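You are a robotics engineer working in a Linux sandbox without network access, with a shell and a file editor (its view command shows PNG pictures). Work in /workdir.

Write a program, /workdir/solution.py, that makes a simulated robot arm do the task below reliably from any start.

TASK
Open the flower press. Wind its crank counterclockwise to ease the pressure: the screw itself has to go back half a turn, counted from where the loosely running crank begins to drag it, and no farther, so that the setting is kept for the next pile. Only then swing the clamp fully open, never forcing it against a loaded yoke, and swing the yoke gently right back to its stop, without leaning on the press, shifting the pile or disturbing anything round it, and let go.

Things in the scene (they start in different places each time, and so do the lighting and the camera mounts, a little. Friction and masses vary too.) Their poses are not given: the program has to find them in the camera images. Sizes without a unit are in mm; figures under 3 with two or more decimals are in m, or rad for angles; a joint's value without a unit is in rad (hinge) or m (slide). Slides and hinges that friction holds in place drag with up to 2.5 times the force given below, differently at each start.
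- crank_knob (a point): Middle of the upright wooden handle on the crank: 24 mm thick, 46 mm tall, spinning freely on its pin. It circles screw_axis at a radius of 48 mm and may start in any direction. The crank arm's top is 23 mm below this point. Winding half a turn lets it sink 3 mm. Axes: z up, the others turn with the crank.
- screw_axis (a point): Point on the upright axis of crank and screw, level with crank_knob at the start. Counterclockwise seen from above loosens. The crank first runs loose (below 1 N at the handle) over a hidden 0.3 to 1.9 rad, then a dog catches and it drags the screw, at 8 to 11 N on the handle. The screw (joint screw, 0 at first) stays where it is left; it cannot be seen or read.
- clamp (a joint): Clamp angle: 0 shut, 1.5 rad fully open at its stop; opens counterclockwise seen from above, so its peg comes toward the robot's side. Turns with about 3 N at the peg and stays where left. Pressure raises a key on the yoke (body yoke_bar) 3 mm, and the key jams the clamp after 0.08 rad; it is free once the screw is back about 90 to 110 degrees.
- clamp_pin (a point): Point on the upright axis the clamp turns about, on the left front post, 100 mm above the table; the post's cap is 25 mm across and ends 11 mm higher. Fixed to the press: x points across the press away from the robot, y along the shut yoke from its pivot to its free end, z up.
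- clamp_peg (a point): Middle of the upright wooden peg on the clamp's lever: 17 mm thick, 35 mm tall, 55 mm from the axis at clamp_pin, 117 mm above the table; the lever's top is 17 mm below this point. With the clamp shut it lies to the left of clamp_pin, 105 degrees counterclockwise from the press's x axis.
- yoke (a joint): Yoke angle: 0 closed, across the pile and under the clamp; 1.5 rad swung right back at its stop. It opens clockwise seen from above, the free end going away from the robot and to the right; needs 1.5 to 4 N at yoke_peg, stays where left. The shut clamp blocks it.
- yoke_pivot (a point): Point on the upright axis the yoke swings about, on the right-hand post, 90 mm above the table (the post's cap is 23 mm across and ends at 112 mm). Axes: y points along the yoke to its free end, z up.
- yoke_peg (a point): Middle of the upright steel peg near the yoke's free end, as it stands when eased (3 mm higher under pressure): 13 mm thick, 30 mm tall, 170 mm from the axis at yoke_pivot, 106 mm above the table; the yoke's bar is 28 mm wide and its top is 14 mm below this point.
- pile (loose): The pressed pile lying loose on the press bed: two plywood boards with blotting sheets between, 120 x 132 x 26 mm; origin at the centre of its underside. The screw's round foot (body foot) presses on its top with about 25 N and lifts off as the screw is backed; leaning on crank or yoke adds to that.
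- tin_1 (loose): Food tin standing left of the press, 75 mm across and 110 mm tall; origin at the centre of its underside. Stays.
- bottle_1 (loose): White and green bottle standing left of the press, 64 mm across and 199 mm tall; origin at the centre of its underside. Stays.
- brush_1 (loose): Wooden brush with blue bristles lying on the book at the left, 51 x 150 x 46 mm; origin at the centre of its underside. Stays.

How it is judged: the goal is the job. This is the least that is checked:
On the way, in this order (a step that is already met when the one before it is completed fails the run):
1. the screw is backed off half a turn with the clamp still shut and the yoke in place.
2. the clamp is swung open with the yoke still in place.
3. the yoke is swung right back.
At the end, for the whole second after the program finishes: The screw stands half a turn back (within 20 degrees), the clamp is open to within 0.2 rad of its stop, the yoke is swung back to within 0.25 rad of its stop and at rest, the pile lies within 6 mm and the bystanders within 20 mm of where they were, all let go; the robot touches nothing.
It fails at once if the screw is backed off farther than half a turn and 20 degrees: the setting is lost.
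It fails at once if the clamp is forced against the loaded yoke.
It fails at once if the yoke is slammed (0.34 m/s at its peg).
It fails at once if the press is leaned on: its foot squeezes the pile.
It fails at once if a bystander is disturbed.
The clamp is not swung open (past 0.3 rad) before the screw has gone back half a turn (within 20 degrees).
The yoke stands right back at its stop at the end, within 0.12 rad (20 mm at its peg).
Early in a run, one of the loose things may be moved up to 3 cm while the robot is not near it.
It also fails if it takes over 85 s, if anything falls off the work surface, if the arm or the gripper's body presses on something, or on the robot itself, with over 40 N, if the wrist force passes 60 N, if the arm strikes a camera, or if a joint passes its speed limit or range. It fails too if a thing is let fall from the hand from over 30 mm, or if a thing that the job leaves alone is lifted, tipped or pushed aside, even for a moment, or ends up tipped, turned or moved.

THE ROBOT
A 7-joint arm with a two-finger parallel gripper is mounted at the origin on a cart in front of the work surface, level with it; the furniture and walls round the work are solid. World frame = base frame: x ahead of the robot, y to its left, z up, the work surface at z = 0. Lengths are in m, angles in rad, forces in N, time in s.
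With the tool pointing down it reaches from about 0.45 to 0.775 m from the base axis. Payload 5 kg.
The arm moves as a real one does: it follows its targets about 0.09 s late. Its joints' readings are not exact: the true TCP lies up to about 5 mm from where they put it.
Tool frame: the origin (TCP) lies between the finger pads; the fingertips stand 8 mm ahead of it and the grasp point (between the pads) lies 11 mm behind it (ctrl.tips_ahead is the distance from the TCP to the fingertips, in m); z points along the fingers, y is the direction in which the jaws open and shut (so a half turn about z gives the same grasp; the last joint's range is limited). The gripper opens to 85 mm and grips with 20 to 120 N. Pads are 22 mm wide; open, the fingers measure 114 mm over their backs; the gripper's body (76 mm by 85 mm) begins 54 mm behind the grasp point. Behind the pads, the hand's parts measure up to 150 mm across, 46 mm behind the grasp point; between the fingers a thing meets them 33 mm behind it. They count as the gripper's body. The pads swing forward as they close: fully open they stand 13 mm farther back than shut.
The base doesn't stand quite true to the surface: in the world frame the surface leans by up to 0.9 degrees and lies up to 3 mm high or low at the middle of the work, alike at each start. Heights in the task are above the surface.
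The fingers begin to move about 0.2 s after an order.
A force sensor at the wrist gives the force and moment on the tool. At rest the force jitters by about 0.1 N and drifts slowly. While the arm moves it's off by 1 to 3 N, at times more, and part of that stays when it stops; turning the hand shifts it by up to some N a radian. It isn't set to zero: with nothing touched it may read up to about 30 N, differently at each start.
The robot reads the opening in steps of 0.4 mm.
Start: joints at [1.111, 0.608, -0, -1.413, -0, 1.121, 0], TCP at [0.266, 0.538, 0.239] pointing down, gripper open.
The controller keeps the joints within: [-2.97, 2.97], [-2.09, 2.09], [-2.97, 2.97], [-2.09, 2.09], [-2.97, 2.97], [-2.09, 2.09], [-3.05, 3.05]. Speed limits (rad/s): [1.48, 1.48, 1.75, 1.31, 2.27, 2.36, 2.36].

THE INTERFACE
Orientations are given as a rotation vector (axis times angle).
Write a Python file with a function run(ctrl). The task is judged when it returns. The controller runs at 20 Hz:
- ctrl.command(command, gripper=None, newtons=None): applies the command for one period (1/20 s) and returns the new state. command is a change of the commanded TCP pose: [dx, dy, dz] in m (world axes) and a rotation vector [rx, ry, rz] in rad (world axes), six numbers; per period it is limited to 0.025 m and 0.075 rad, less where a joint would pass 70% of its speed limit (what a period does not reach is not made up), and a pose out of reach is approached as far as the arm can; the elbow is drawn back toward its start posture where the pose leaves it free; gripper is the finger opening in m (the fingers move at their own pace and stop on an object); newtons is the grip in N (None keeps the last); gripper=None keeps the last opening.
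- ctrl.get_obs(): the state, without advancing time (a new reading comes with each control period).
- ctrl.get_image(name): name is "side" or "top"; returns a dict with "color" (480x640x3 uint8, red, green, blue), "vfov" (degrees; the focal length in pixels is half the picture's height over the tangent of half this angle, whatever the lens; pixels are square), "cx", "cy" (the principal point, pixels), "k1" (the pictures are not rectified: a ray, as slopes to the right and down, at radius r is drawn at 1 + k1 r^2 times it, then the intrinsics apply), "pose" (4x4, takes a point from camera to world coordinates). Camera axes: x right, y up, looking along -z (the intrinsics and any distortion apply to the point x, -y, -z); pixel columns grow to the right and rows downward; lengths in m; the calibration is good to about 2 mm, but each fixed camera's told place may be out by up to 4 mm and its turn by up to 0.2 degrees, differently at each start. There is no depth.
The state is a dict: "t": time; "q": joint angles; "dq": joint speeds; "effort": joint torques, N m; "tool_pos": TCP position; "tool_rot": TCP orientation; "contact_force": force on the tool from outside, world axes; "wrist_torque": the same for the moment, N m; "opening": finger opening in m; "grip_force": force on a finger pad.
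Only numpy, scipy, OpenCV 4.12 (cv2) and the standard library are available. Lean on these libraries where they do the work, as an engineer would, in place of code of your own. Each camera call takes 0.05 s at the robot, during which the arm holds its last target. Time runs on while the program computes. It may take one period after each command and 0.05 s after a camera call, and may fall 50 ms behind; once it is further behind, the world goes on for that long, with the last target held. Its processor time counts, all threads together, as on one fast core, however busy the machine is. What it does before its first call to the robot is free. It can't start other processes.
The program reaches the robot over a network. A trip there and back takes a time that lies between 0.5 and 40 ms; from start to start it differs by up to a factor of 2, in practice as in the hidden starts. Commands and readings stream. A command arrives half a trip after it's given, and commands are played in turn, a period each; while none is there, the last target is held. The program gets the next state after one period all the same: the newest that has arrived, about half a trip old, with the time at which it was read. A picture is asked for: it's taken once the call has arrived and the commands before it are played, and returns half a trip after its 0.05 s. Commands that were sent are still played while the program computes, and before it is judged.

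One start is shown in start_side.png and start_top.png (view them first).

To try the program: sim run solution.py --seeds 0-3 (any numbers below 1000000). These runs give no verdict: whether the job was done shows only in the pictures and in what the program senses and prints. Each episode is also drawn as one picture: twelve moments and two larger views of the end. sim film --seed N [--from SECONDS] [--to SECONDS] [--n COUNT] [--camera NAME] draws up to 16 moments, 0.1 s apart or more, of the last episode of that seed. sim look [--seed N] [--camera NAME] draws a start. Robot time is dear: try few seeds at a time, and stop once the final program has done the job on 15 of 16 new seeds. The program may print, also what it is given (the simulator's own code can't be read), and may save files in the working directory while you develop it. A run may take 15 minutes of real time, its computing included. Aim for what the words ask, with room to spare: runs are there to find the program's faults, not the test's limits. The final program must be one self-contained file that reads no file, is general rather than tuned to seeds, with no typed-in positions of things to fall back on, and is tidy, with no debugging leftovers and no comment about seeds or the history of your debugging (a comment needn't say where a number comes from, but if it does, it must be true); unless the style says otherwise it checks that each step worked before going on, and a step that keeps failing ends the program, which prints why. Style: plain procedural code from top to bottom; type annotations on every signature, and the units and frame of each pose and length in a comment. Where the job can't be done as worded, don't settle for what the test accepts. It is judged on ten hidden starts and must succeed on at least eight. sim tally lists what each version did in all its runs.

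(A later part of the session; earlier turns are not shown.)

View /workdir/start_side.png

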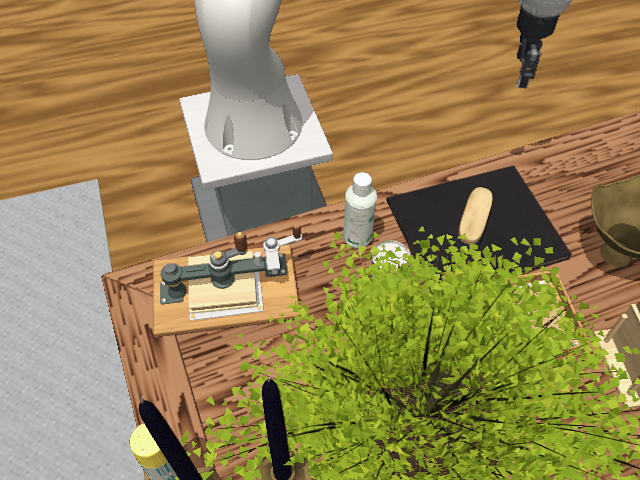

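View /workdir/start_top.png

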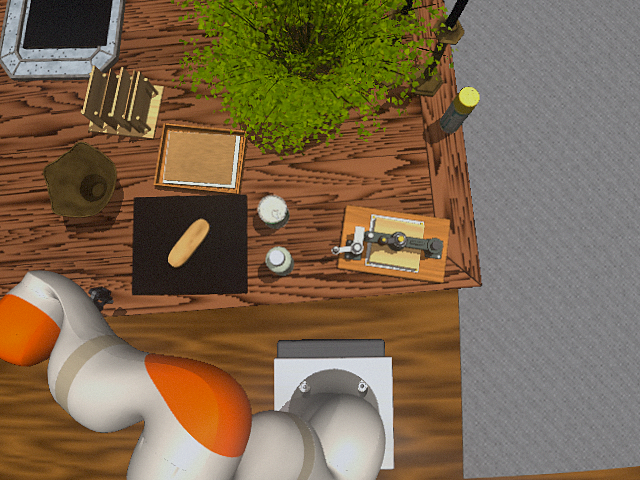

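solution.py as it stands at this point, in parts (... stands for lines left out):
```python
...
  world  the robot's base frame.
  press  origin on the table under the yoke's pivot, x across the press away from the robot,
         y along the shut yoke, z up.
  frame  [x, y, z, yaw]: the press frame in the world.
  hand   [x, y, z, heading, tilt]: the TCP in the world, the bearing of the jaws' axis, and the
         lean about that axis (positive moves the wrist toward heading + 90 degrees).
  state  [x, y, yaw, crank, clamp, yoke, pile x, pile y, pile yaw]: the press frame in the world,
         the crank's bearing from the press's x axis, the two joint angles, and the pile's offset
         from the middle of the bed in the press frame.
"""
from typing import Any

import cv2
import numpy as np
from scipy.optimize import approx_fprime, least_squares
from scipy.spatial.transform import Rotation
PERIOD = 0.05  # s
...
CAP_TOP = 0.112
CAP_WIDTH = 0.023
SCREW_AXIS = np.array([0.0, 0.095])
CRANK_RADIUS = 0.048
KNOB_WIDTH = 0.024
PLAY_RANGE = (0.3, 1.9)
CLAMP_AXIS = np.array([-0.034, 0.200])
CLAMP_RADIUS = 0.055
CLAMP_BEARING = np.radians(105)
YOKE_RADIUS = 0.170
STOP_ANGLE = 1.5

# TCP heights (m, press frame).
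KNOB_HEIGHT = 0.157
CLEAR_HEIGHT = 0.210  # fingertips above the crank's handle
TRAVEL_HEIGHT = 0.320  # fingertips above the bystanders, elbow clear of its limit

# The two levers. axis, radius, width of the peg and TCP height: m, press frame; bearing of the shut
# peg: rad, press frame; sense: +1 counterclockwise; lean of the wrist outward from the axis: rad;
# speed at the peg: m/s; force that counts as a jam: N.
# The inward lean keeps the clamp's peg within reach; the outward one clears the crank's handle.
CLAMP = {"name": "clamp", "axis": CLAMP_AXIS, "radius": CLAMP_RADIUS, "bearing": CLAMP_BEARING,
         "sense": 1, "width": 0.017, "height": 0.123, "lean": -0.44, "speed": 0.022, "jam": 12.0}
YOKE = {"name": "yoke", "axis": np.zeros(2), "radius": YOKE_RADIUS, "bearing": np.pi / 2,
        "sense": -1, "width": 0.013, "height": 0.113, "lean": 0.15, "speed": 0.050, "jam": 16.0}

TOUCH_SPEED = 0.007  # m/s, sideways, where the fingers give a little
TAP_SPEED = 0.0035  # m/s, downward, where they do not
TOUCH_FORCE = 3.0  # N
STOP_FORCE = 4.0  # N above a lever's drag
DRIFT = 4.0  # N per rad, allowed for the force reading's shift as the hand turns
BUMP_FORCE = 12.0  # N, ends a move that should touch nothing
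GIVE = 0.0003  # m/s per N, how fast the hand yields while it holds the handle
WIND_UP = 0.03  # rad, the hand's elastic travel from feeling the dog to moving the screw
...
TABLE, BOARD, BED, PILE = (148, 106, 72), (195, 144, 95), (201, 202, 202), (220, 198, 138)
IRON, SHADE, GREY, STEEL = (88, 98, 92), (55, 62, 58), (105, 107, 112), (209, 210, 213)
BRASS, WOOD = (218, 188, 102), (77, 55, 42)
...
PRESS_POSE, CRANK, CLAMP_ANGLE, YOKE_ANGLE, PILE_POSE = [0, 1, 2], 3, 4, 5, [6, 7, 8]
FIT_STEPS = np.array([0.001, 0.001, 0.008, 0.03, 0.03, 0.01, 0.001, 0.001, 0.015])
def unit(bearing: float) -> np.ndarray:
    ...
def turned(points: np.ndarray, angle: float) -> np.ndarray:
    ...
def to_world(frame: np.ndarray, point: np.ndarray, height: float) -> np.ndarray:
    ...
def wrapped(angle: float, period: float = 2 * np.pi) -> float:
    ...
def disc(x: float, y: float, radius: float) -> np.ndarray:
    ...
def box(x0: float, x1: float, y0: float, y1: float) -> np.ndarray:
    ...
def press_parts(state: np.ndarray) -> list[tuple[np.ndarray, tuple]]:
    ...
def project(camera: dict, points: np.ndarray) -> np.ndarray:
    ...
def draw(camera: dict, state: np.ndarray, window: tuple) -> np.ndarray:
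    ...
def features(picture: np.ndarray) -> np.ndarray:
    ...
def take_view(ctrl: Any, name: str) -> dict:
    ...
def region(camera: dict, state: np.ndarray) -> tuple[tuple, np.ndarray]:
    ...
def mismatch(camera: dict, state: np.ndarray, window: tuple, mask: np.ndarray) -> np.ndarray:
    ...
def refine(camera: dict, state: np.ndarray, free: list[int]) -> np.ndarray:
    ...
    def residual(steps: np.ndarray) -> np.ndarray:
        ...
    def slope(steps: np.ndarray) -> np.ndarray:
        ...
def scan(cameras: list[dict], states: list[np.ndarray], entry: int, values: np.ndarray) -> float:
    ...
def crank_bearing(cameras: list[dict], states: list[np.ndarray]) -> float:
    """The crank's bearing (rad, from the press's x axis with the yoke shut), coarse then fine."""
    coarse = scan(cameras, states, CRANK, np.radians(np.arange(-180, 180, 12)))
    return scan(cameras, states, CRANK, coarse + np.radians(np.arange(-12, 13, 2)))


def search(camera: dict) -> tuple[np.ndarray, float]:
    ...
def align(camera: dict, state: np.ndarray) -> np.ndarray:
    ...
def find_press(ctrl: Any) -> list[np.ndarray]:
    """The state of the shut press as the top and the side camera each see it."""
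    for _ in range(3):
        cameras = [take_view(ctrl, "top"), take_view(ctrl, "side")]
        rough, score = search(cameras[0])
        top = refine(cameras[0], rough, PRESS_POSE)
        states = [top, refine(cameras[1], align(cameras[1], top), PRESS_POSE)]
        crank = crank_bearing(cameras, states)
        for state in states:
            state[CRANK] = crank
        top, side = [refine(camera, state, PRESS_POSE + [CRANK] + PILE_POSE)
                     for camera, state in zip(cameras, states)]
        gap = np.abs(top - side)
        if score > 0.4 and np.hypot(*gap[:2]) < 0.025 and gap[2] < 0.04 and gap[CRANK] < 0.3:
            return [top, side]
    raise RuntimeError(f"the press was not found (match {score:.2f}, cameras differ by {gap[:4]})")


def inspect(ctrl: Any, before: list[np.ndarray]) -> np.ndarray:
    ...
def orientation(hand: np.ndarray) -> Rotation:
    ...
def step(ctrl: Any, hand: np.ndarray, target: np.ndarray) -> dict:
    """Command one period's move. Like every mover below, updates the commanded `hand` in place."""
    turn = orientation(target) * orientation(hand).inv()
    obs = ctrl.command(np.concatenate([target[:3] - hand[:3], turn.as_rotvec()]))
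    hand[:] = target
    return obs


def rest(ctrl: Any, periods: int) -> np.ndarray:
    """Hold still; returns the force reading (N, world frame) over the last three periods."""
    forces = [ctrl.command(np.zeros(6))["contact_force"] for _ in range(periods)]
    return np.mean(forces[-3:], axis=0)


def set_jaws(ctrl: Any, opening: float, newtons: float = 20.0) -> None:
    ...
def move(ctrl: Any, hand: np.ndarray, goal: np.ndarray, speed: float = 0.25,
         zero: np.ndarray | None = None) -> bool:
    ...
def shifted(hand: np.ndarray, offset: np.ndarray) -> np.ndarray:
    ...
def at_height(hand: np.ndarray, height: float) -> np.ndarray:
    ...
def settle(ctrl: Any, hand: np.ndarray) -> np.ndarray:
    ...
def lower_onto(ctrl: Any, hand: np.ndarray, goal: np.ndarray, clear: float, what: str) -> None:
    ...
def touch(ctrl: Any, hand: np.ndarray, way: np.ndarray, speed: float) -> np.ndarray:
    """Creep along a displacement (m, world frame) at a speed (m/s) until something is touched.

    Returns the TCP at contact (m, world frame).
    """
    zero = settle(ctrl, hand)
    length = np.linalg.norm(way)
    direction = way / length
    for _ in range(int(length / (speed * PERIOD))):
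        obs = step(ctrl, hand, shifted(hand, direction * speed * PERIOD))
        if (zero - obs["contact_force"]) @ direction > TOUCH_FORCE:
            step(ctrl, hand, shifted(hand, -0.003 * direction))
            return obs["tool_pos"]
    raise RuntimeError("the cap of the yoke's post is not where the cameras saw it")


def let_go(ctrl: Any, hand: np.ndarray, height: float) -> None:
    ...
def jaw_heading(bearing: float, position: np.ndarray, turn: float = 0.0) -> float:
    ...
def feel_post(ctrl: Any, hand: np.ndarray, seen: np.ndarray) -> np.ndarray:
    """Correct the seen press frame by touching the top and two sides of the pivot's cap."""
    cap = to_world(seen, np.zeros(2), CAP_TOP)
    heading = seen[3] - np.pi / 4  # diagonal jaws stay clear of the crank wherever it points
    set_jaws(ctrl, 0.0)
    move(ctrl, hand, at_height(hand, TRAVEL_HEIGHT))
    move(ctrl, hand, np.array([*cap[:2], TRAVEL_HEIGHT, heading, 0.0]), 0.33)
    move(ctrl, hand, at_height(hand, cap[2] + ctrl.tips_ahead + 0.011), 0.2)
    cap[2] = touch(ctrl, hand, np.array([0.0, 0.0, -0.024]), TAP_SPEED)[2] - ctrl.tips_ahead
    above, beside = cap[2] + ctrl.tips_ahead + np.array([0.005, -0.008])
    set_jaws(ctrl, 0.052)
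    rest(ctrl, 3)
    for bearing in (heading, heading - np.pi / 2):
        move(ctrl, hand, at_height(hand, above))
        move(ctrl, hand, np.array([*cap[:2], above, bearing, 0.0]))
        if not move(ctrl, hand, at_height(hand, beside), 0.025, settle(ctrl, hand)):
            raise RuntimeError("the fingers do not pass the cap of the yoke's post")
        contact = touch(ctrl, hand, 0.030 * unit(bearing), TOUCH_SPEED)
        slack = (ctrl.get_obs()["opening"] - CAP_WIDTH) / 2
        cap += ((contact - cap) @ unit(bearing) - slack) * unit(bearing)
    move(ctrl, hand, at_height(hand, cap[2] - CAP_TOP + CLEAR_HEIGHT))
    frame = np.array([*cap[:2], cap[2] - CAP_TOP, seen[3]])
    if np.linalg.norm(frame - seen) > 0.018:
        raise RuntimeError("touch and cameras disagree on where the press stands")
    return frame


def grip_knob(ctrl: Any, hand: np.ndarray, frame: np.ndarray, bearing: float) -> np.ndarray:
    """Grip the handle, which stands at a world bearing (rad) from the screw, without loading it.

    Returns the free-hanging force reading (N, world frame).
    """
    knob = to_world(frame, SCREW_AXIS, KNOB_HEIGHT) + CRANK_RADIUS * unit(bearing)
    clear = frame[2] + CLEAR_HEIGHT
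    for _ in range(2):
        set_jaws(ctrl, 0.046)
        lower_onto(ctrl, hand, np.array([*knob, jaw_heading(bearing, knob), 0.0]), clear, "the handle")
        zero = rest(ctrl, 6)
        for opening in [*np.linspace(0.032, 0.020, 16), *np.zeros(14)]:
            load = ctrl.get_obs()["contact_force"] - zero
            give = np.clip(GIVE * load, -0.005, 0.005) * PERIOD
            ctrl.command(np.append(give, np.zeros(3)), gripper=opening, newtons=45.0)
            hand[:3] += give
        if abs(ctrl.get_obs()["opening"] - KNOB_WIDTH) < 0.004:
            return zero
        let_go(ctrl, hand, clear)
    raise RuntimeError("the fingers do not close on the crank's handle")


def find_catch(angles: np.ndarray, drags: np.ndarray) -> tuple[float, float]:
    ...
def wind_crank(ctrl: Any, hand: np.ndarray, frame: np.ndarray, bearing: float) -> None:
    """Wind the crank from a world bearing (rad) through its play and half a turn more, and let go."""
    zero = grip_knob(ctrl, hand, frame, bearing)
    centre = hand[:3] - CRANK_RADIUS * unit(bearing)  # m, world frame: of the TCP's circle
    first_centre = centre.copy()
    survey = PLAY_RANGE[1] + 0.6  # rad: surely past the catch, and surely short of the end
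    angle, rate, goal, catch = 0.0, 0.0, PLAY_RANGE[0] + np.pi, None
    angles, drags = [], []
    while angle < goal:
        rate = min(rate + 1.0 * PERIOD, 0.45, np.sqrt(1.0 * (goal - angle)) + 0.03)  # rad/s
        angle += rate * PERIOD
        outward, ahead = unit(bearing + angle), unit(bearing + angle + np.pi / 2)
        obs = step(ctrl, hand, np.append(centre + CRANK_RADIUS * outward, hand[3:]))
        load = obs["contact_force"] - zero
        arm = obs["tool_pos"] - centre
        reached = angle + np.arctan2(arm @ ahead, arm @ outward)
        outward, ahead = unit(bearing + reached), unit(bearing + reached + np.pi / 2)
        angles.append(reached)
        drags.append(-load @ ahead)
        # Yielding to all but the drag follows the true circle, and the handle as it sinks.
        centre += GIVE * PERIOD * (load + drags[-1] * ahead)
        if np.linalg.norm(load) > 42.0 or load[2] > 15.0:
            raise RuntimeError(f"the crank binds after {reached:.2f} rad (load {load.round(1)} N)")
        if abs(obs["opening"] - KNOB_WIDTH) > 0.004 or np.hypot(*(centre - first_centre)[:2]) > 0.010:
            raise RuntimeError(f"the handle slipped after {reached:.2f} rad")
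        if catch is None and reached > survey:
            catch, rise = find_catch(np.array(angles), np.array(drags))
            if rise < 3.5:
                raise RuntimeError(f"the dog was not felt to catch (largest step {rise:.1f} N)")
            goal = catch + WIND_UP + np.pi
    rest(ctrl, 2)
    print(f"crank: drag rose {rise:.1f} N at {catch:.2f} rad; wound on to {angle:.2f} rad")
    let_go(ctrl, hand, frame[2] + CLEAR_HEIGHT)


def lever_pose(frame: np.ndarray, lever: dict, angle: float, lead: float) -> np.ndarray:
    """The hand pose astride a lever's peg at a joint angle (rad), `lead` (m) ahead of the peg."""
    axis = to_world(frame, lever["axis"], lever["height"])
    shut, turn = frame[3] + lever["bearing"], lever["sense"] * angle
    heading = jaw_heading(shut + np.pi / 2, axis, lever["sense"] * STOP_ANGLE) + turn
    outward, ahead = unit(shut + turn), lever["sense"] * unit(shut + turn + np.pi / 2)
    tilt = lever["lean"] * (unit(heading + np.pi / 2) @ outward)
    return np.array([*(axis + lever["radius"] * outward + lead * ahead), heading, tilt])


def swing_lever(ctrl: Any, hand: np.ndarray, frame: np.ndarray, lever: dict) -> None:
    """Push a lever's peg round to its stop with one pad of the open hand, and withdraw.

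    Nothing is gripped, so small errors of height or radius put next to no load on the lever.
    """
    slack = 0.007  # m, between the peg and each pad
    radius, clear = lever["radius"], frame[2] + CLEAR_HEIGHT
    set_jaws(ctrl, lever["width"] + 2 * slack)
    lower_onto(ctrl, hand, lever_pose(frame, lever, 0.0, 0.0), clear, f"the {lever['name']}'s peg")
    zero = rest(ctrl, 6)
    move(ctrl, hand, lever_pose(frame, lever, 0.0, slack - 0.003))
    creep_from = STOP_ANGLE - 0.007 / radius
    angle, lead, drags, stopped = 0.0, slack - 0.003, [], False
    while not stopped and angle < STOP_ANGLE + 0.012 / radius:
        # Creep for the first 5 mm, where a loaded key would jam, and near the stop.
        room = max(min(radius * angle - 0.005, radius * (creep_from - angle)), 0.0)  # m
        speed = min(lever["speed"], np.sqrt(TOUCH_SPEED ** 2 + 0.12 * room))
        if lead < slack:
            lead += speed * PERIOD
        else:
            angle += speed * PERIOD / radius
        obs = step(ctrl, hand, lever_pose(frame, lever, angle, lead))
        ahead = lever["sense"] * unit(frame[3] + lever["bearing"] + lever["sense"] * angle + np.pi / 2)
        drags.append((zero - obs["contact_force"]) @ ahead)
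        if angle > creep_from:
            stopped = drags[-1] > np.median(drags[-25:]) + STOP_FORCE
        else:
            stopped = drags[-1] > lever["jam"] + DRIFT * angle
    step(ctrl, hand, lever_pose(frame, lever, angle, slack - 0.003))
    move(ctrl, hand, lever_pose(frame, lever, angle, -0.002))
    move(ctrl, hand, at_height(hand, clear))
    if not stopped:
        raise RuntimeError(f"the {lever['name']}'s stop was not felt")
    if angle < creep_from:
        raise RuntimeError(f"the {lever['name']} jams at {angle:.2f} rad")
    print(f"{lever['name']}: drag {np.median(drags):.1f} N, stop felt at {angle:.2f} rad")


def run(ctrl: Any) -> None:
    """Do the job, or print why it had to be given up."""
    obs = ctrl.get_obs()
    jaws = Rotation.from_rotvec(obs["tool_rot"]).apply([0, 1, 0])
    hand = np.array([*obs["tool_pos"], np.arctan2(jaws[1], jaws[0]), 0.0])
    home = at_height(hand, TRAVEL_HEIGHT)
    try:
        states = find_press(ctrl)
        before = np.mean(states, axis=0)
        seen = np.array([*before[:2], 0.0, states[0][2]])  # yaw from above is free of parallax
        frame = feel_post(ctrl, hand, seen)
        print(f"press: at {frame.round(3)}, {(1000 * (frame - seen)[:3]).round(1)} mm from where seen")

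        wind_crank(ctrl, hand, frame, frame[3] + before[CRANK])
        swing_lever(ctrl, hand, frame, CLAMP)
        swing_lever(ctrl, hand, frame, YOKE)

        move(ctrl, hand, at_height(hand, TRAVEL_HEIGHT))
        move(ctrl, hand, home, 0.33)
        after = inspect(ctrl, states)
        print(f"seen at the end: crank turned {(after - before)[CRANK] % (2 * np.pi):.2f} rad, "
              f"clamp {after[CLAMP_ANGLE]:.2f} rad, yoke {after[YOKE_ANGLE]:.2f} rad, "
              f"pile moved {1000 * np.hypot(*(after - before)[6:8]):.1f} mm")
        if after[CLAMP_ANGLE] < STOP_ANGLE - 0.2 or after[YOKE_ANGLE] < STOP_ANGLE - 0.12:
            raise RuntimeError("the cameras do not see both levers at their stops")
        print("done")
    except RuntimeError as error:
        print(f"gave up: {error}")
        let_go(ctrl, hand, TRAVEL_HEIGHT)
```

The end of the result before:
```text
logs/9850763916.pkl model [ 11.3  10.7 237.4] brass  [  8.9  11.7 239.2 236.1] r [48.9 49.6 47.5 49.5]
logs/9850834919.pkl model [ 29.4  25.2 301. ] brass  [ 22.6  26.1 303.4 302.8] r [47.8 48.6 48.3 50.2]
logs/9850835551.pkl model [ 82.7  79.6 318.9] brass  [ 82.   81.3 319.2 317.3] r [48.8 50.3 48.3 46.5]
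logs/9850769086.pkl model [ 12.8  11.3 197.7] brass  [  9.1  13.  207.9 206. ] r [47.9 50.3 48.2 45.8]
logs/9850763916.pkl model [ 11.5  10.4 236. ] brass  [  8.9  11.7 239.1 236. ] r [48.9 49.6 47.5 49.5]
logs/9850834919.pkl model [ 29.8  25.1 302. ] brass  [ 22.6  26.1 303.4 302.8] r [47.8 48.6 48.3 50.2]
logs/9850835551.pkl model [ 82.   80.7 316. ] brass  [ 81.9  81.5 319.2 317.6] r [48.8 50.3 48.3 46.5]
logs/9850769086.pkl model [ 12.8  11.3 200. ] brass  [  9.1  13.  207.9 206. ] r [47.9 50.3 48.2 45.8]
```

```bash
cd /workdir; python3 - <<'E'
s=open('solution.py').read()
def R(a,b):
    global s
    assert s.count(a)==1,a
    s=s.replace(a,b)
R("# TCP heights (m, press frame).","# TCP heights above the table (m).")
R('''# The two levers. axis, radius, width of the peg and TCP height: m, press frame; bearing of the shut
# peg: rad, press frame; sense: +1 counterclockwise; lean of the wrist outward from the axis: rad;
# speed at the peg: m/s; force that counts as a jam: N.
# The inward lean keeps the clamp's peg within reach; the outward one clears the crank's handle.
''','''# The two levers.
#   axis, radius, width (of the peg), height (of the TCP): m, press frame
#   bearing: of the peg when shut, rad, press frame;  sense: +1 opens counterclockwise
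#   speed: at the peg, m/s;  jam: the force that counts as one, N
#   lean: of the wrist away from the axis, rad. Leaning in keeps the clamp's peg within reach;
#         leaning out at the yoke's peg gives the crank's handle more room.
''')
R('''"""The crank's bearing (rad, from the press's x axis with the yoke shut), coarse then fine."""''','''"""The crank's bearing (rad, as in a state), scanned coarsely and then finely."""''')
R('''         the crank's bearing from the press's x axis, the two joint angles, and the pile's offset
         from the middle of the bed in the press frame.''','''         the crank's bearing on the yoke (from the press's x axis while that is shut), the two
         joint angles, and the pile's offset from the middle of the bed in the press frame.''')
R('''    cap = to_world(seen, np.zeros(2), CAP_TOP)
''','''    cap = to_world(seen, np.zeros(2), CAP_TOP)  # m, world frame: the middle of its top
''')
R('''np.array([0.005, -0.008])
''','''np.array([0.005, -0.008])  # m, world frame
''')
R('''CAP_WIDTH) / 2
''','''CAP_WIDTH) / 2  # m
''')
R('''    knob = to_world(frame, SCREW_AXIS, KNOB_HEIGHT) + CRANK_RADIUS * unit(bearing)
    clear = frame[2] + CLEAR_HEIGHT
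''','''    knob = to_world(frame, SCREW_AXIS, KNOB_HEIGHT) + CRANK_RADIUS * unit(bearing)  # m, world frame
    clear = frame[2] + CLEAR_HEIGHT  # m, world frame
''')
R('''*np.zeros(14)]:
''','''*np.zeros(14)]:  # m
''')
R('''PLAY_RANGE[0] + np.pi, None
''','''PLAY_RANGE[0] + np.pi, None  # rad from the start
''')
R('''lever["radius"], frame[2] + CLEAR_HEIGHT
''','''lever["radius"], frame[2] + CLEAR_HEIGHT  # m; m, world frame
''')
R("0.007 / radius\n","0.007 / radius  # rad\n")
R('''lever["axis"], lever["height"])
''','''lever["axis"], lever["height"])  # m, world frame
''')
R('''np.arctan2(jaws[1], jaws[0]), 0.0])
''','''np.arctan2(jaws[1], jaws[0]), 0.0])  # as commanded
''')
R('"""Creep along a displacement','"""Creep along a displacement')
R('''raise RuntimeError(f"the press was not found (match {score:.2f}, cameras differ by {gap[:4]})")''','''raise RuntimeError(f"the press was not found (match {score:.2f}, views differ by {gap[:4].round(3)})")''')
R("crank turned {(after - before)[CRANK] % (2 * np.pi):.2f} rad, ","crank turned about {(after - before)[CRANK] % (2 * np.pi):.1f} rad, ")
R('''def rest(ctrl''','''def rest(ctrl''')
open('solution.py','w').write(s)
E
awk 'length>106' solution.py; sed -n '/moving and feeling/,$p' solution.py; time sim run solution.py --seeds 100-103
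```

```text
# ---------------------------------------------------------------- moving and feeling

def orientation(hand: np.ndarray) -> Rotation:
    """The tool's orientation (world frame) for a hand pose."""
    return Rotation.from_euler("ZY", [hand[3] - np.pi / 2, np.pi - hand[4]])


def step(ctrl: Any, hand: np.ndarray, target: np.ndarray) -> dict:
    """Command one period's move. Like every mover below, updates the commanded `hand` in place."""
    turn = orientation(target) * orientation(hand).inv()
    obs = ctrl.command(np.concatenate([target[:3] - hand[:3], turn.as_rotvec()]))
    hand[:] = target
    return obs


def rest(ctrl: Any, periods: int) -> np.ndarray:
    """Hold still; returns the force reading (N, world frame) over the last three periods."""
    forces = [ctrl.command(np.zeros(6))["contact_force"] for _ in range(periods)]
    return np.mean(forces[-3:], axis=0)


def set_jaws(ctrl: Any, opening: float, newtons: float = 20.0) -> None:
    """Order a finger opening (m) without waiting for it."""
    ctrl.command(np.zeros(6), gripper=opening, newtons=newtons)


def move(ctrl: Any, hand: np.ndarray, goal: np.ndarray, speed: float = 0.25,
         zero: np.ndarray | None = None) -> bool:
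    """Move straight to a hand pose at a peak speed (m/s).

    Given the free-hanging force `zero` (N, world frame), turns back on a bump and returns False.
    """
    start = hand.copy()
    way = goal - start
    length = np.linalg.norm(way[:3])
    seconds = max(np.pi / 2 * max(length / speed, np.linalg.norm(way[3:]) / 1.1), 2.5 * length ** 0.5)
    count = max(int(np.ceil(seconds / PERIOD)), 3)
    for share in (1 - np.cos(np.linspace(0, np.pi, count + 1)[1:])) / 2:
        obs = step(ctrl, hand, start + share * way)
        if zero is not None and np.linalg.norm(obs["contact_force"] - zero) > BUMP_FORCE:
            step(ctrl, hand, hand - 0.004 * way / length)
            move(ctrl, hand, start)
            return False
    return True


def shifted(hand: np.ndarray, offset: np.ndarray) -> np.ndarray:
    """A hand pose displaced by an offset (m, world frame)."""
    return hand + np.append(offset, [0.0, 0.0])


def at_height(hand: np.ndarray, height: float) -> np.ndarray:
    """A hand pose moved up or down to a height (m, world frame)."""
    return np.array([hand[0], hand[1], height, hand[3], hand[4]])


def settle(ctrl: Any, hand: np.ndarray) -> np.ndarray:
    """Come to rest in free air on the commanded pose; returns the force reading (N, world frame)."""
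    for _ in range(4):
        zero = rest(ctrl, 7)
        obs = ctrl.get_obs()
        miss = hand[:3] - obs["tool_pos"]
        twist = (orientation(hand) * Rotation.from_rotvec(obs["tool_rot"]).inv()).as_rotvec()
        if np.linalg.norm(miss) < 0.001 and np.linalg.norm(twist) < 0.01:
            return zero
        for _ in range(5):
            ctrl.command(np.concatenate([miss, twist]) / 5)
    raise RuntimeError(f"the arm does not reach {hand[:3].round(3)}")


def lower_onto(ctrl: Any, hand: np.ndarray, goal: np.ndarray, clear: float, what: str) -> None:
    """Cross at a clear height (m, world frame), then lower the open fingers round something."""
    move(ctrl, hand, at_height(goal, clear))
    move(ctrl, hand, shifted(goal, [0, 0, 0.032]))
    for aside in (0.0, 0.005, -0.005):  # m, along the jaws' axis
        trial = shifted(goal, aside * unit(goal[3]))
        move(ctrl, hand, at_height(trial, hand[2]))
        if move(ctrl, hand, trial, 0.04, settle(ctrl, hand)):
            return
    raise RuntimeError(f"the fingers keep bumping on the way down to {what}")


def touch(ctrl: Any, hand: np.ndarray, way: np.ndarray, speed: float) -> np.ndarray:
    """Creep along a displacement (m, world frame) at a speed (m/s) until something is touched.

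    Returns the TCP at contact (m, world frame).
    """
    zero = settle(ctrl, hand)
    length = np.linalg.norm(way)
    direction = way / length
    for _ in range(int(length / (speed * PERIOD))):
        obs = step(ctrl, hand, shifted(hand, direction * speed * PERIOD))
        if (zero - obs["contact_force"]) @ direction > TOUCH_FORCE:
            step(ctrl, hand, shifted(hand, -0.003 * direction))
            return obs["tool_pos"]
    raise RuntimeError("the cap of the yoke's post is not where the cameras saw it")


def let_go(ctrl: Any, hand: np.ndarray, height: float) -> None:
    """Open the fingers clear of whatever they hold and rise to a height (m, world frame)."""
    set_jaws(ctrl, min(ctrl.get_obs()["opening"] + 0.020, 0.085))
    rest(ctrl, 11)
    move(ctrl, hand, at_height(hand, height))


def jaw_heading(bearing: float, position: np.ndarray, turn: float = 0.0) -> float:
    """The heading (rad) along a bearing that keeps the last joint nearest the middle of its range,
    at a position (m, world frame) and with a turn (rad) still to come."""
    neutral = np.arctan2(position[1], position[0]) - np.pi / 2 - turn / 2
    return neutral + wrapped(bearing - neutral, np.pi)


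# ---------------------------------------------------------------- the steps of the job

def feel_post(ctrl: Any, hand: np.ndarray, seen: np.ndarray) -> np.ndarray:
    """Correct the seen press frame by touching the top and two sides of the pivot's cap."""
    cap = to_world(seen, np.zeros(2), CAP_TOP)  # m, world frame: the middle of its top
    heading = seen[3] - np.pi / 4  # diagonal jaws stay clear of the crank wherever it points
    set_jaws(ctrl, 0.0)
    move(ctrl, hand, at_height(hand, TRAVEL_HEIGHT))
    move(ctrl, hand, np.array([*cap[:2], TRAVEL_HEIGHT, heading, 0.0]), 0.33)
    move(ctrl, hand, at_height(hand, cap[2] + ctrl.tips_ahead + 0.011), 0.2)
    cap[2] = touch(ctrl, hand, np.array([0.0, 0.0, -0.024]), TAP_SPEED)[2] - ctrl.tips_ahead
    above, beside = cap[2] + ctrl.tips_ahead + np.array([0.005, -0.008])  # m, world frame
    set_jaws(ctrl, 0.052)
    rest(ctrl, 3)
    for bearing in (heading, heading - np.pi / 2):
        move(ctrl, hand, at_height(hand, above))
        move(ctrl, hand, np.array([*cap[:2], above, bearing, 0.0]))
        if not move(ctrl, hand, at_height(hand, beside), 0.025, settle(ctrl, hand)):
            raise RuntimeError("the fingers do not pass the cap of the yoke's post")
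        contact = touch(ctrl, hand, 0.030 * unit(bearing), TOUCH_SPEED)
        slack = (ctrl.get_obs()["opening"] - CAP_WIDTH) / 2  # m
        cap += ((contact - cap) @ unit(bearing) - slack) * unit(bearing)
    move(ctrl, hand, at_height(hand, cap[2] - CAP_TOP + CLEAR_HEIGHT))
    frame = np.array([*cap[:2], cap[2] - CAP_TOP, seen[3]])
    if np.linalg.norm(frame - seen) > 0.018:
        raise RuntimeError("touch and cameras disagree on where the press stands")
    return frame


def grip_knob(ctrl: Any, hand: np.ndarray, frame: np.ndarray, bearing: float) -> np.ndarray:
    """Grip the handle, which stands at a world bearing (rad) from the screw, without loading it.

    Returns the free-hanging force reading (N, world frame).
    """
    knob = to_world(frame, SCREW_AXIS, KNOB_HEIGHT) + CRANK_RADIUS * unit(bearing)  # m, world frame
    clear = frame[2] + CLEAR_HEIGHT  # m, world frame
    for _ in range(2):
        set_jaws(ctrl, 0.046)
        lower_onto(ctrl, hand, np.array([*knob, jaw_heading(bearing, knob), 0.0]), clear, "the handle")
        zero = rest(ctrl, 6)
        for opening in [*np.linspace(0.032, 0.020, 16), *np.zeros(14)]:  # m
            load = ctrl.get_obs()["contact_force"] - zero
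            give = np.clip(GIVE * load, -0.005, 0.005) * PERIOD
            ctrl.command(np.append(give, np.zeros(3)), gripper=opening, newtons=45.0)
            hand[:3] += give
        if abs(ctrl.get_obs()["opening"] - KNOB_WIDTH) < 0.004:
            return zero
        let_go(ctrl, hand, clear)
    raise RuntimeError("the fingers do not close on the crank's handle")


def find_catch(angles: np.ndarray, drags: np.ndarray) -> tuple[float, float]:
    """The crank angle (rad) at which the drag steps up most, and the size of the step (N)."""
    trials = np.arange(PLAY_RANGE[0] - 0.15, PLAY_RANGE[1] + 0.25, 0.01)
    rises = [drags[(angles > at) & (angles < at + 0.3)].mean()
             - drags[(angles <= at) & (angles > at - 0.3)].mean() for at in trials]
    return float(trials[np.argmax(rises)]), float(np.max(rises))


def wind_crank(ctrl: Any, hand: np.ndarray, frame: np.ndarray, bearing: float) -> None:
    """Wind the crank from a world bearing (rad) through its play and half a turn more, and let go."""
    zero = grip_knob(ctrl, hand, frame, bearing)
    centre = hand[:3] - CRANK_RADIUS * unit(bearing)  # m, world frame: of the TCP's circle
    first_centre = centre.copy()
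    survey = PLAY_RANGE[1] + 0.6  # rad: surely past the catch, and surely short of the end
    angle, rate, goal, catch = 0.0, 0.0, PLAY_RANGE[0] + np.pi, None  # rad from the start
    angles, drags = [], []
    while angle < goal:
        rate = min(rate + 1.0 * PERIOD, 0.45, np.sqrt(1.0 * (goal - angle)) + 0.03)  # rad/s
        angle += rate * PERIOD
        outward, ahead = unit(bearing + angle), unit(bearing + angle + np.pi / 2)
        obs = step(ctrl, hand, np.append(centre + CRANK_RADIUS * outward, hand[3:]))
        load = obs["contact_force"] - zero
        arm = obs["tool_pos"] - centre
        reached = angle + np.arctan2(arm @ ahead, arm @ outward)
        outward, ahead = unit(bearing + reached), unit(bearing + reached + np.pi / 2)
        angles.append(reached)
        drags.append(-load @ ahead)
        # Yielding to all but the drag follows the true circle, and the handle as it sinks.
        centre += GIVE * PERIOD * (load + drags[-1] * ahead)
        if np.linalg.norm(load) > 42.0 or load[2] > 15.0:
            raise RuntimeError(f"the crank binds after {reached:.2f} rad (load {load.round(1)} N)")
        if abs(obs["opening"] - KNOB_WIDTH) > 0.004 or np.hypot(*(centre - first_centre)[:2]) > 0.010:
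            raise RuntimeError(f"the handle slipped after {reached:.2f} rad")
        if catch is None and reached > survey:
            catch, rise = find_catch(np.array(angles), np.array(drags))
            if rise < 3.5:
                raise RuntimeError(f"the dog was not felt to catch (largest step {rise:.1f} N)")
            goal = catch + WIND_UP + np.pi
    rest(ctrl, 2)
    print(f"crank: drag rose {rise:.1f} N at {catch:.2f} rad; wound on to {angle:.2f} rad")
    let_go(ctrl, hand, frame[2] + CLEAR_HEIGHT)


def lever_pose(frame: np.ndarray, lever: dict, angle: float, lead: float) -> np.ndarray:
    """The hand pose astride a lever's peg at a joint angle (rad), `lead` (m) ahead of the peg."""
    axis = to_world(frame, lever["axis"], lever["height"])  # m, world frame
    shut, turn = frame[3] + lever["bearing"], lever["sense"] * angle
    heading = jaw_heading(shut + np.pi / 2, axis, lever["sense"] * STOP_ANGLE) + turn
    outward, ahead = unit(shut + turn), lever["sense"] * unit(shut + turn + np.pi / 2)
    tilt = lever["lean"] * (unit(heading + np.pi / 2) @ outward)
    return np.array([*(axis + lever["radius"] * outward + lead * ahead), heading, tilt])


def swing_lever(ctrl: Any, hand: np.ndarray, frame: np.ndarray, lever: dict) -> None:
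    """Push a lever's peg round to its stop with one pad of the open hand, and withdraw.

    Nothing is gripped, so small errors of height or radius put next to no load on the lever.
    """
    slack = 0.007  # m, between the peg and each pad
    radius, clear = lever["radius"], frame[2] + CLEAR_HEIGHT  # m; m, world frame
    set_jaws(ctrl, lever["width"] + 2 * slack)
    lower_onto(ctrl, hand, lever_pose(frame, lever, 0.0, 0.0), clear, f"the {lever['name']}'s peg")
    zero = rest(ctrl, 6)
    move(ctrl, hand, lever_pose(frame, lever, 0.0, slack - 0.003))
    creep_from = STOP_ANGLE - 0.007 / radius  # rad
    angle, lead, drags, stopped = 0.0, slack - 0.003, [], False
    while not stopped and angle < STOP_ANGLE + 0.012 / radius:
        # Creep for the first 5 mm, where a loaded key would jam, and near the stop.
        room = max(min(radius * angle - 0.005, radius * (creep_from - angle)), 0.0)  # m
        speed = min(lever["speed"], np.sqrt(TOUCH_SPEED ** 2 + 0.12 * room))
        if lead < slack:
            lead += speed * PERIOD
        else:
            angle += speed * PERIOD / radius
        obs = step(ctrl, hand, lever_pose(frame, lever, angle, lead))
        ahead = lever["sense"] * unit(frame[3] + lever["bearing"] + lever["sense"] * angle + np.pi / 2)
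        drags.append((zero - obs["contact_force"]) @ ahead)
        if angle > creep_from:
            stopped = drags[-1] > np.median(drags[-25:]) + STOP_FORCE
        else:
            stopped = drags[-1] > lever["jam"] + DRIFT * angle
    step(ctrl, hand, lever_pose(frame, lever, angle, slack - 0.003))
    move(ctrl, hand, lever_pose(frame, lever, angle, -0.002))
    move(ctrl, hand, at_height(hand, clear))
    if not stopped:
        raise RuntimeError(f"the {lever['name']}'s stop was not felt")
    if angle < creep_from:
        raise RuntimeError(f"the {lever['name']} jams at {angle:.2f} rad")
    print(f"{lever['name']}: drag {np.median(drags):.1f} N, stop felt at {angle:.2f} rad")


def run(ctrl: Any) -> None:
    """Do the job, or print why it had to be given up."""
    obs = ctrl.get_obs()
    jaws = Rotation.from_rotvec(obs["tool_rot"]).apply([0, 1, 0])
    hand = np.array([*obs["tool_pos"], np.arctan2(jaws[1], jaws[0]), 0.0])  # as commanded
    home = at_height(hand, TRAVEL_HEIGHT)
    try:
        states = find_press(ctrl)
        before = np.mean(states, axis=0)
        seen = np.array([*before[:2], 0.0, states[0][2]])  # yaw from above is free of parallax
        frame = feel_post(ctrl, hand, seen)
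        print(f"press: at {frame.round(3)}, {(1000 * (frame - seen)[:3]).round(1)} mm from where seen")

        wind_crank(ctrl, hand, frame, frame[3] + before[CRANK])
        swing_lever(ctrl, hand, frame, CLAMP)
        swing_lever(ctrl, hand, frame, YOKE)

        move(ctrl, hand, at_height(hand, TRAVEL_HEIGHT))
        move(ctrl, hand, home, 0.33)
        after = inspect(ctrl, states)
        print(f"seen at the end: crank turned about {(after - before)[CRANK] % (2 * np.pi):.1f} rad, "
              f"clamp {after[CLAMP_ANGLE]:.2f} rad, yoke {after[YOKE_ANGLE]:.2f} rad, "
              f"pile moved {1000 * np.hypot(*(after - before)[6:8]):.1f} mm")
        if after[CLAMP_ANGLE] < STOP_ANGLE - 0.2 or after[YOKE_ANGLE] < STOP_ANGLE - 0.12:
            raise RuntimeError("the cameras do not see both levers at their stops")
        print("done")
    except RuntimeError as error:
        print(f"gave up: {error}")
        let_go(ctrl, hand, TRAVEL_HEIGHT)
seed 100: ran (71.85 s, 2.0 s of it while the program computed)
  peaks (forces smoothed over 0.04 s; joint_speed as a share of its limit): {'wrist_N': 13.42, 'joint_speed': 0.52}
  printed:
    press: at [ 0.464 -0.281  0.001 -0.197], [2.8 6.  0.6] mm from where seen
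    crank: drag rose 9.7 N at 1.61 rad; wound on to 4.78 rad
    clamp: drag 3.5 N, stop felt at 1.53 rad
    yoke: drag 2.9 N, stop felt at 1.51 rad
    seen at the end: crank turned about 4.7 rad, clamp 1.50 rad, yoke 1.50 rad, pile moved 0.6 mm
    done
seed 101: ran (72.13 s, 2.02 s of it while the program computed)
  peaks (forces smoothed over 0.04 s; joint_speed as a share of its limit): {'wrist_N': 11.47, 'joint_speed': 0.54}
  printed:
    press: at [ 0.493 -0.297  0.001  0.035], [2.1 3.4 0.7] mm from where seen
    crank: drag rose 9.8 N at 1.56 rad; wound on to 4.73 rad
    clamp: drag 5.3 N, stop felt at 1.53 rad
    yoke: drag 2.5 N, stop felt at 1.50 rad
    seen at the end: crank turned about 4.7 rad, clamp 1.50 rad, yoke 1.50 rad, pile moved 0.6 mm
    done
seed 102: ran (72.05 s, 1.77 s of it while the program computed)
  peaks (forces smoothed over 0.04 s; joint_speed as a share of its limit): {'wrist_N': 14.18, 'joint_speed': 0.46}
  printed:
    press: at [ 0.441 -0.283  0.001 -0.087], [0.7 3.1 0.6] mm from where seen
    crank: drag rose 9.8 N at 1.53 rad; wound on to 4.70 rad
    clamp: drag 7.6 N, stop felt at 1.53 rad
    yoke: drag 3.8 N, stop felt at 1.50 rad
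    seen at the end: crank turned about 4.6 rad, clamp 1.49 rad, yoke 1.51 rad, pile moved 1.0 mm
    done
seed 103: ran (72.73 s, 1.78 s of it while the program computed)
  peaks (forces smoothed over 0.04 s; joint_speed as a share of its limit): {'wrist_N': 13.87, 'joint_speed': 0.47}
  printed:
    press: at [ 0.472 -0.304  0.001  0.158], [ 6.9 -4.2  0.7] mm from where seen
    crank: drag rose 9.7 N at 1.22 rad; wound on to 4.39 rad
    clamp: drag 6.0 N, stop felt at 1.53 rad
    yoke: drag 1.9 N, stop felt at 1.50 rad
    seen at the end: crank turned about 4.3 rad, clamp 1.50 rad, yoke 1.50 rad, pile moved 0.8 mm
    done
seed 100 drawn, picture: /workdir/pics/film_26_100.png
seed 101 drawn, picture: /workdir/pics/film_26_101.png
seed 102 drawn, picture: /workdir/pics/film_26_102.png
seed 103 drawn, picture: /workdir/pics/film_26_103.png
4 run

real	2m8.878s
user	0m0.033s
sys	0m0.013s
```

```bash
cd /workdir; for r in 104-107 108-111 112-115; do sim run solution.py --seeds $r | grep -v drawn | sed 's/peaks (.*limit)//'; done; sim tally; ls pics
```

```text
seed 104: ran (70.29 s, 1.75 s of it while the program computed)
  : {'wrist_N': 14.13, 'joint_speed': 0.52}
  printed:
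    press: at [ 0.468 -0.276  0.001 -0.164], [8.1 0.8 0.5] mm from where seen
    crank: drag rose 9.9 N at 0.61 rad; wound on to 3.78 rad
    clamp: drag 7.1 N, stop felt at 1.53 rad
    yoke: drag 3.1 N, stop felt at 1.50 rad
    seen at the end: crank turned about 3.7 rad, clamp 1.50 rad, yoke 1.50 rad, pile moved 0.1 mm
    done
seed 105: ran (72.39 s, 1.93 s of it while the program computed)
  : {'wrist_N': 13.06, 'joint_speed': 0.48}
  printed:
    press: at [ 0.474 -0.259  0.001  0.005], [ 1.1 -0.6  0.5] mm from where seen
    crank: drag rose 10.1 N at 1.46 rad; wound on to 4.63 rad
    clamp: drag 5.8 N, stop felt at 1.53 rad
    yoke: drag 1.2 N, stop felt at 1.50 rad
    seen at the end: crank turned about 4.5 rad, clamp 1.50 rad, yoke 1.50 rad, pile moved 0.8 mm
    done
seed 106: ran (76.41 s, 1.93 s of it while the program computed)
  : {'wrist_N': 12.17, 'joint_speed': 0.58}
  printed:
    press: at [ 0.489 -0.316  0.001 -0.008], [2.8 3.4 0.8] mm from where seen
    crank: drag rose 9.7 N at 1.82 rad; wound on to 4.99 rad
    clamp: drag 5.1 N, stop felt at 1.52 rad
    yoke: drag 3.3 N, stop felt at 1.51 rad
    seen at the end: crank turned about 4.9 rad, clamp 1.50 rad, yoke 1.51 rad, pile moved 0.7 mm
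    done
seed 107: ran (69.52 s, 1.89 s of it while the program computed)
  : {'wrist_N': 12.58, 'joint_speed': 0.56}
  printed:
    press: at [ 0.484 -0.289  0.001  0.101], [0.5 4.1 0.6] mm from where seen
    crank: drag rose 9.9 N at 0.61 rad; wound on to 3.78 rad
    clamp: drag 3.5 N, stop felt at 1.53 rad
    yoke: drag 2.6 N, stop felt at 1.50 rad
    seen at the end: crank turned about 3.7 rad, clamp 1.50 rad, yoke 1.50 rad, pile moved 1.1 mm
    done
4 run
seed 108: ran (70.67 s, 1.85 s of it while the program computed)
  : {'wrist_N': 15.17, 'joint_speed': 0.52}
  printed:
    press: at [ 0.478 -0.28   0.001 -0.067], [-0.3  2.7  0.6] mm from where seen
    crank: drag rose 9.6 N at 0.92 rad; wound on to 4.09 rad
    clamp: drag 7.4 N, stop felt at 1.53 rad
    yoke: drag 3.5 N, stop felt at 1.50 rad
    seen at the end: crank turned about 4.0 rad, clamp 1.50 rad, yoke 1.50 rad, pile moved 0.3 mm
    done
seed 109: ran (69.63 s, 1.86 s of it while the program computed)
  : {'wrist_N': 15.98, 'joint_speed': 0.48}
  printed:
    press: at [ 0.462 -0.268  0.001 -0.073], [3.3 2.6 0.5] mm from where seen
    crank: drag rose 9.4 N at 0.32 rad; wound on to 3.49 rad
    clamp: drag 7.5 N, stop felt at 1.53 rad
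    yoke: drag 3.4 N, stop felt at 1.50 rad
    seen at the end: crank turned about 3.4 rad, clamp 1.50 rad, yoke 1.50 rad, pile moved 0.8 mm
    done
seed 110: ran (74.55 s, 1.89 s of it while the program computed)
  : {'wrist_N': 12.67, 'joint_speed': 0.54}
  printed:
    press: at [ 0.488 -0.288  0.001  0.005], [6.6 4.2 0.6] mm from where seen
    crank: drag rose 9.6 N at 1.20 rad; wound on to 4.37 rad
    clamp: drag 5.7 N, stop felt at 1.53 rad
    yoke: drag 1.9 N, stop felt at 1.50 rad
    seen at the end: crank turned about 4.3 rad, clamp 1.50 rad, yoke 1.50 rad, pile moved 0.7 mm
    done
seed 111: ran (75.53 s, 1.93 s of it while the program computed)
  : {'wrist_N': 17.24, 'joint_speed': 0.47}
  printed:
    press: at [ 0.456 -0.308  0.001  0.068], [2.2 4.2 0.7] mm from where seen
    crank: drag rose 9.8 N at 1.60 rad; wound on to 4.77 rad
    clamp: drag 7.5 N, stop felt at 1.54 rad
    yoke: drag 2.1 N, stop felt at 1.50 rad
    seen at the end: crank turned about 4.7 rad, clamp 1.48 rad, yoke 1.50 rad, pile moved 0.2 mm
    done
4 run
seed 112: ran (70.66 s, 2.01 s of it while the program computed)
  : {'wrist_N': 12.66, 'joint_speed': 0.45}
  printed:
    press: at [ 0.427 -0.266  0.    -0.211], [1.9 0.5 0.4] mm from where seen
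    crank: drag rose 9.8 N at 0.76 rad; wound on to 3.93 rad
    clamp: drag 3.6 N, stop felt at 1.52 rad
    yoke: drag 2.4 N, stop felt at 1.50 rad
    seen at the end: crank turned about 3.8 rad, clamp 1.50 rad, yoke 1.50 rad, pile moved 0.4 mm
    done
seed 113: ran (70.78 s, 1.94 s of it while the program computed)
  : {'wrist_N': 12.13, 'joint_speed': 0.51}
  printed:
    press: at [ 0.45  -0.309  0.001  0.05 ], [0.3 3.1 0.7] mm from where seen
    crank: drag rose 9.9 N at 0.78 rad; wound on to 3.95 rad
    clamp: drag 7.1 N, stop felt at 1.53 rad
    yoke: drag 2.7 N, stop felt at 1.50 rad
    seen at the end: crank turned about 3.8 rad, clamp 1.49 rad, yoke 1.50 rad, pile moved 0.6 mm
    done
seed 114: ran (72.61 s, 1.73 s of it while the program computed)
  : {'wrist_N': 11.19, 'joint_speed': 0.53}
  printed:
    press: at [ 0.487 -0.309  0.001  0.089], [7.8 2.3 0.7] mm from where seen
    crank: drag rose 9.9 N at 1.74 rad; wound on to 4.91 rad
    clamp: drag 4.1 N, stop felt at 1.53 rad
    yoke: drag 3.5 N, stop felt at 1.50 rad
    seen at the end: crank turned about 4.8 rad, clamp 1.50 rad, yoke 1.50 rad, pile moved 0.5 mm
    done
seed 115: ran (72.21 s, 2.16 s of it while the program computed)
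  : {'wrist_N': 15.17, 'joint_speed': 0.51}
  printed:
    press: at [ 0.49  -0.281  0.001  0.139], [2.8 2.4 0.6] mm from where seen
    crank: drag rose 9.8 N at 1.23 rad; wound on to 4.40 rad
    clamp: drag 8.1 N, stop felt at 1.53 rad
    yoke: drag 4.6 N, stop felt at 1.50 rad
    seen at the end: crank turned about 4.3 rad, clamp 1.49 rad, yoke 1.50 rad, pile moved 0.8 mm
    done
4 run
version 1, grab.py: 4 runs, on seeds 0-3; peak wrist force 0 N, highest fall 0 mm, largest shift of a thing to be left alone 0 mm
version 2, grab.py: 12 runs, on seeds 4-15; peak wrist force 0 N, highest fall 0 mm, largest shift of a thing to be left alone 0 mm
version 3, dev.py: 2 runs, on seeds 0-1; peak wrist force 24 N, highest fall 0 mm, largest shift of a thing to be left alone 0 mm
version 4, dev.py: 4 runs, on seeds 2-5; peak wrist force 15 N, highest fall 0 mm, largest shift of a thing to be left alone 0 mm
version 5, solution.py as it stands: 16 runs, on seeds 100-115; peak wrist force 17 N, highest fall 0 mm, largest shift of a thing to be left alone 0 mm
film_18_0.png
film_18_1.png
film_22_2.png
film_22_3.png
film_22_4.png
film_22_5.png
film_26_100.png
film_26_101.png
film_26_102.png
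film_26_103.png
film_30_104.png
film_30_105.png
film_30_106.png
film_30_107.png
film_34_108.png
film_34_109.png
film_34_110.png
film_34_111.png
film_38_112.png
film_38_113.png
film_38_114.png
film_38_115.png
look_1.png
```

```bash
cd /workdir; python3 - <<'E'
import cv2,glob,numpy as np
r=[]
for s in range(100,116):
    im=cv2.imread(glob.glob(f'pics/film_*_{s}.png')[0])[800:1000,230:470];im=cv2.resize(im,None,fx=1.9,fy=1.9,interpolation=cv2.INTER_CUBIC);cv2.putText(im,str(s),(5,20),0,.7,(0,255,255),2);r.append(im)
cv2.imwrite('c0.png',np.vstack([np.hstack(r[i:i+4]) for i in range(0,16,4)]))
E
```

View /workdir/c0.png

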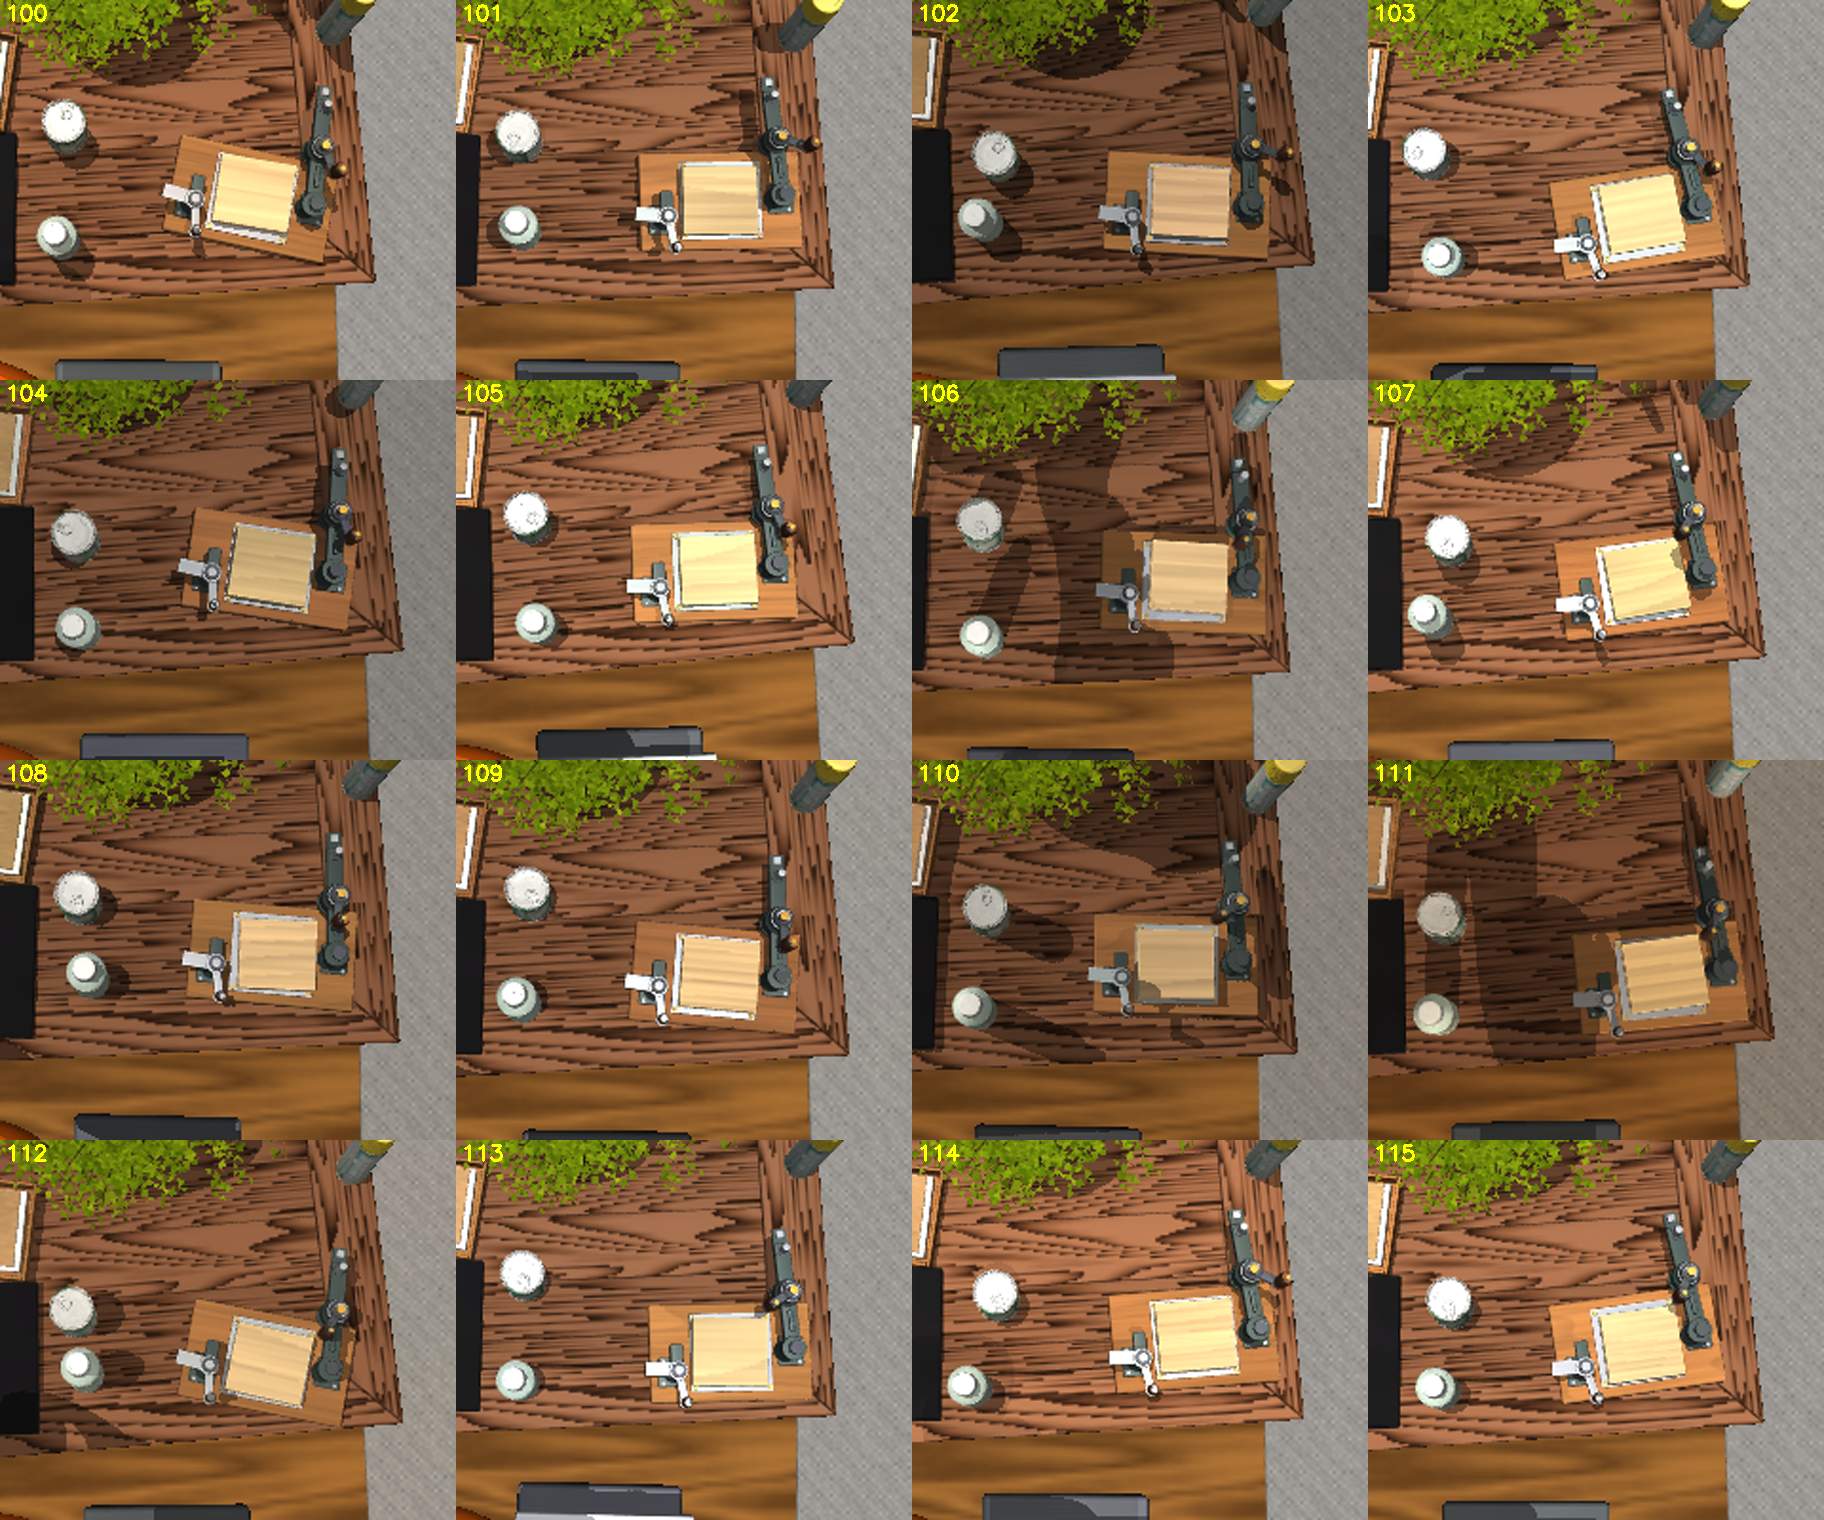

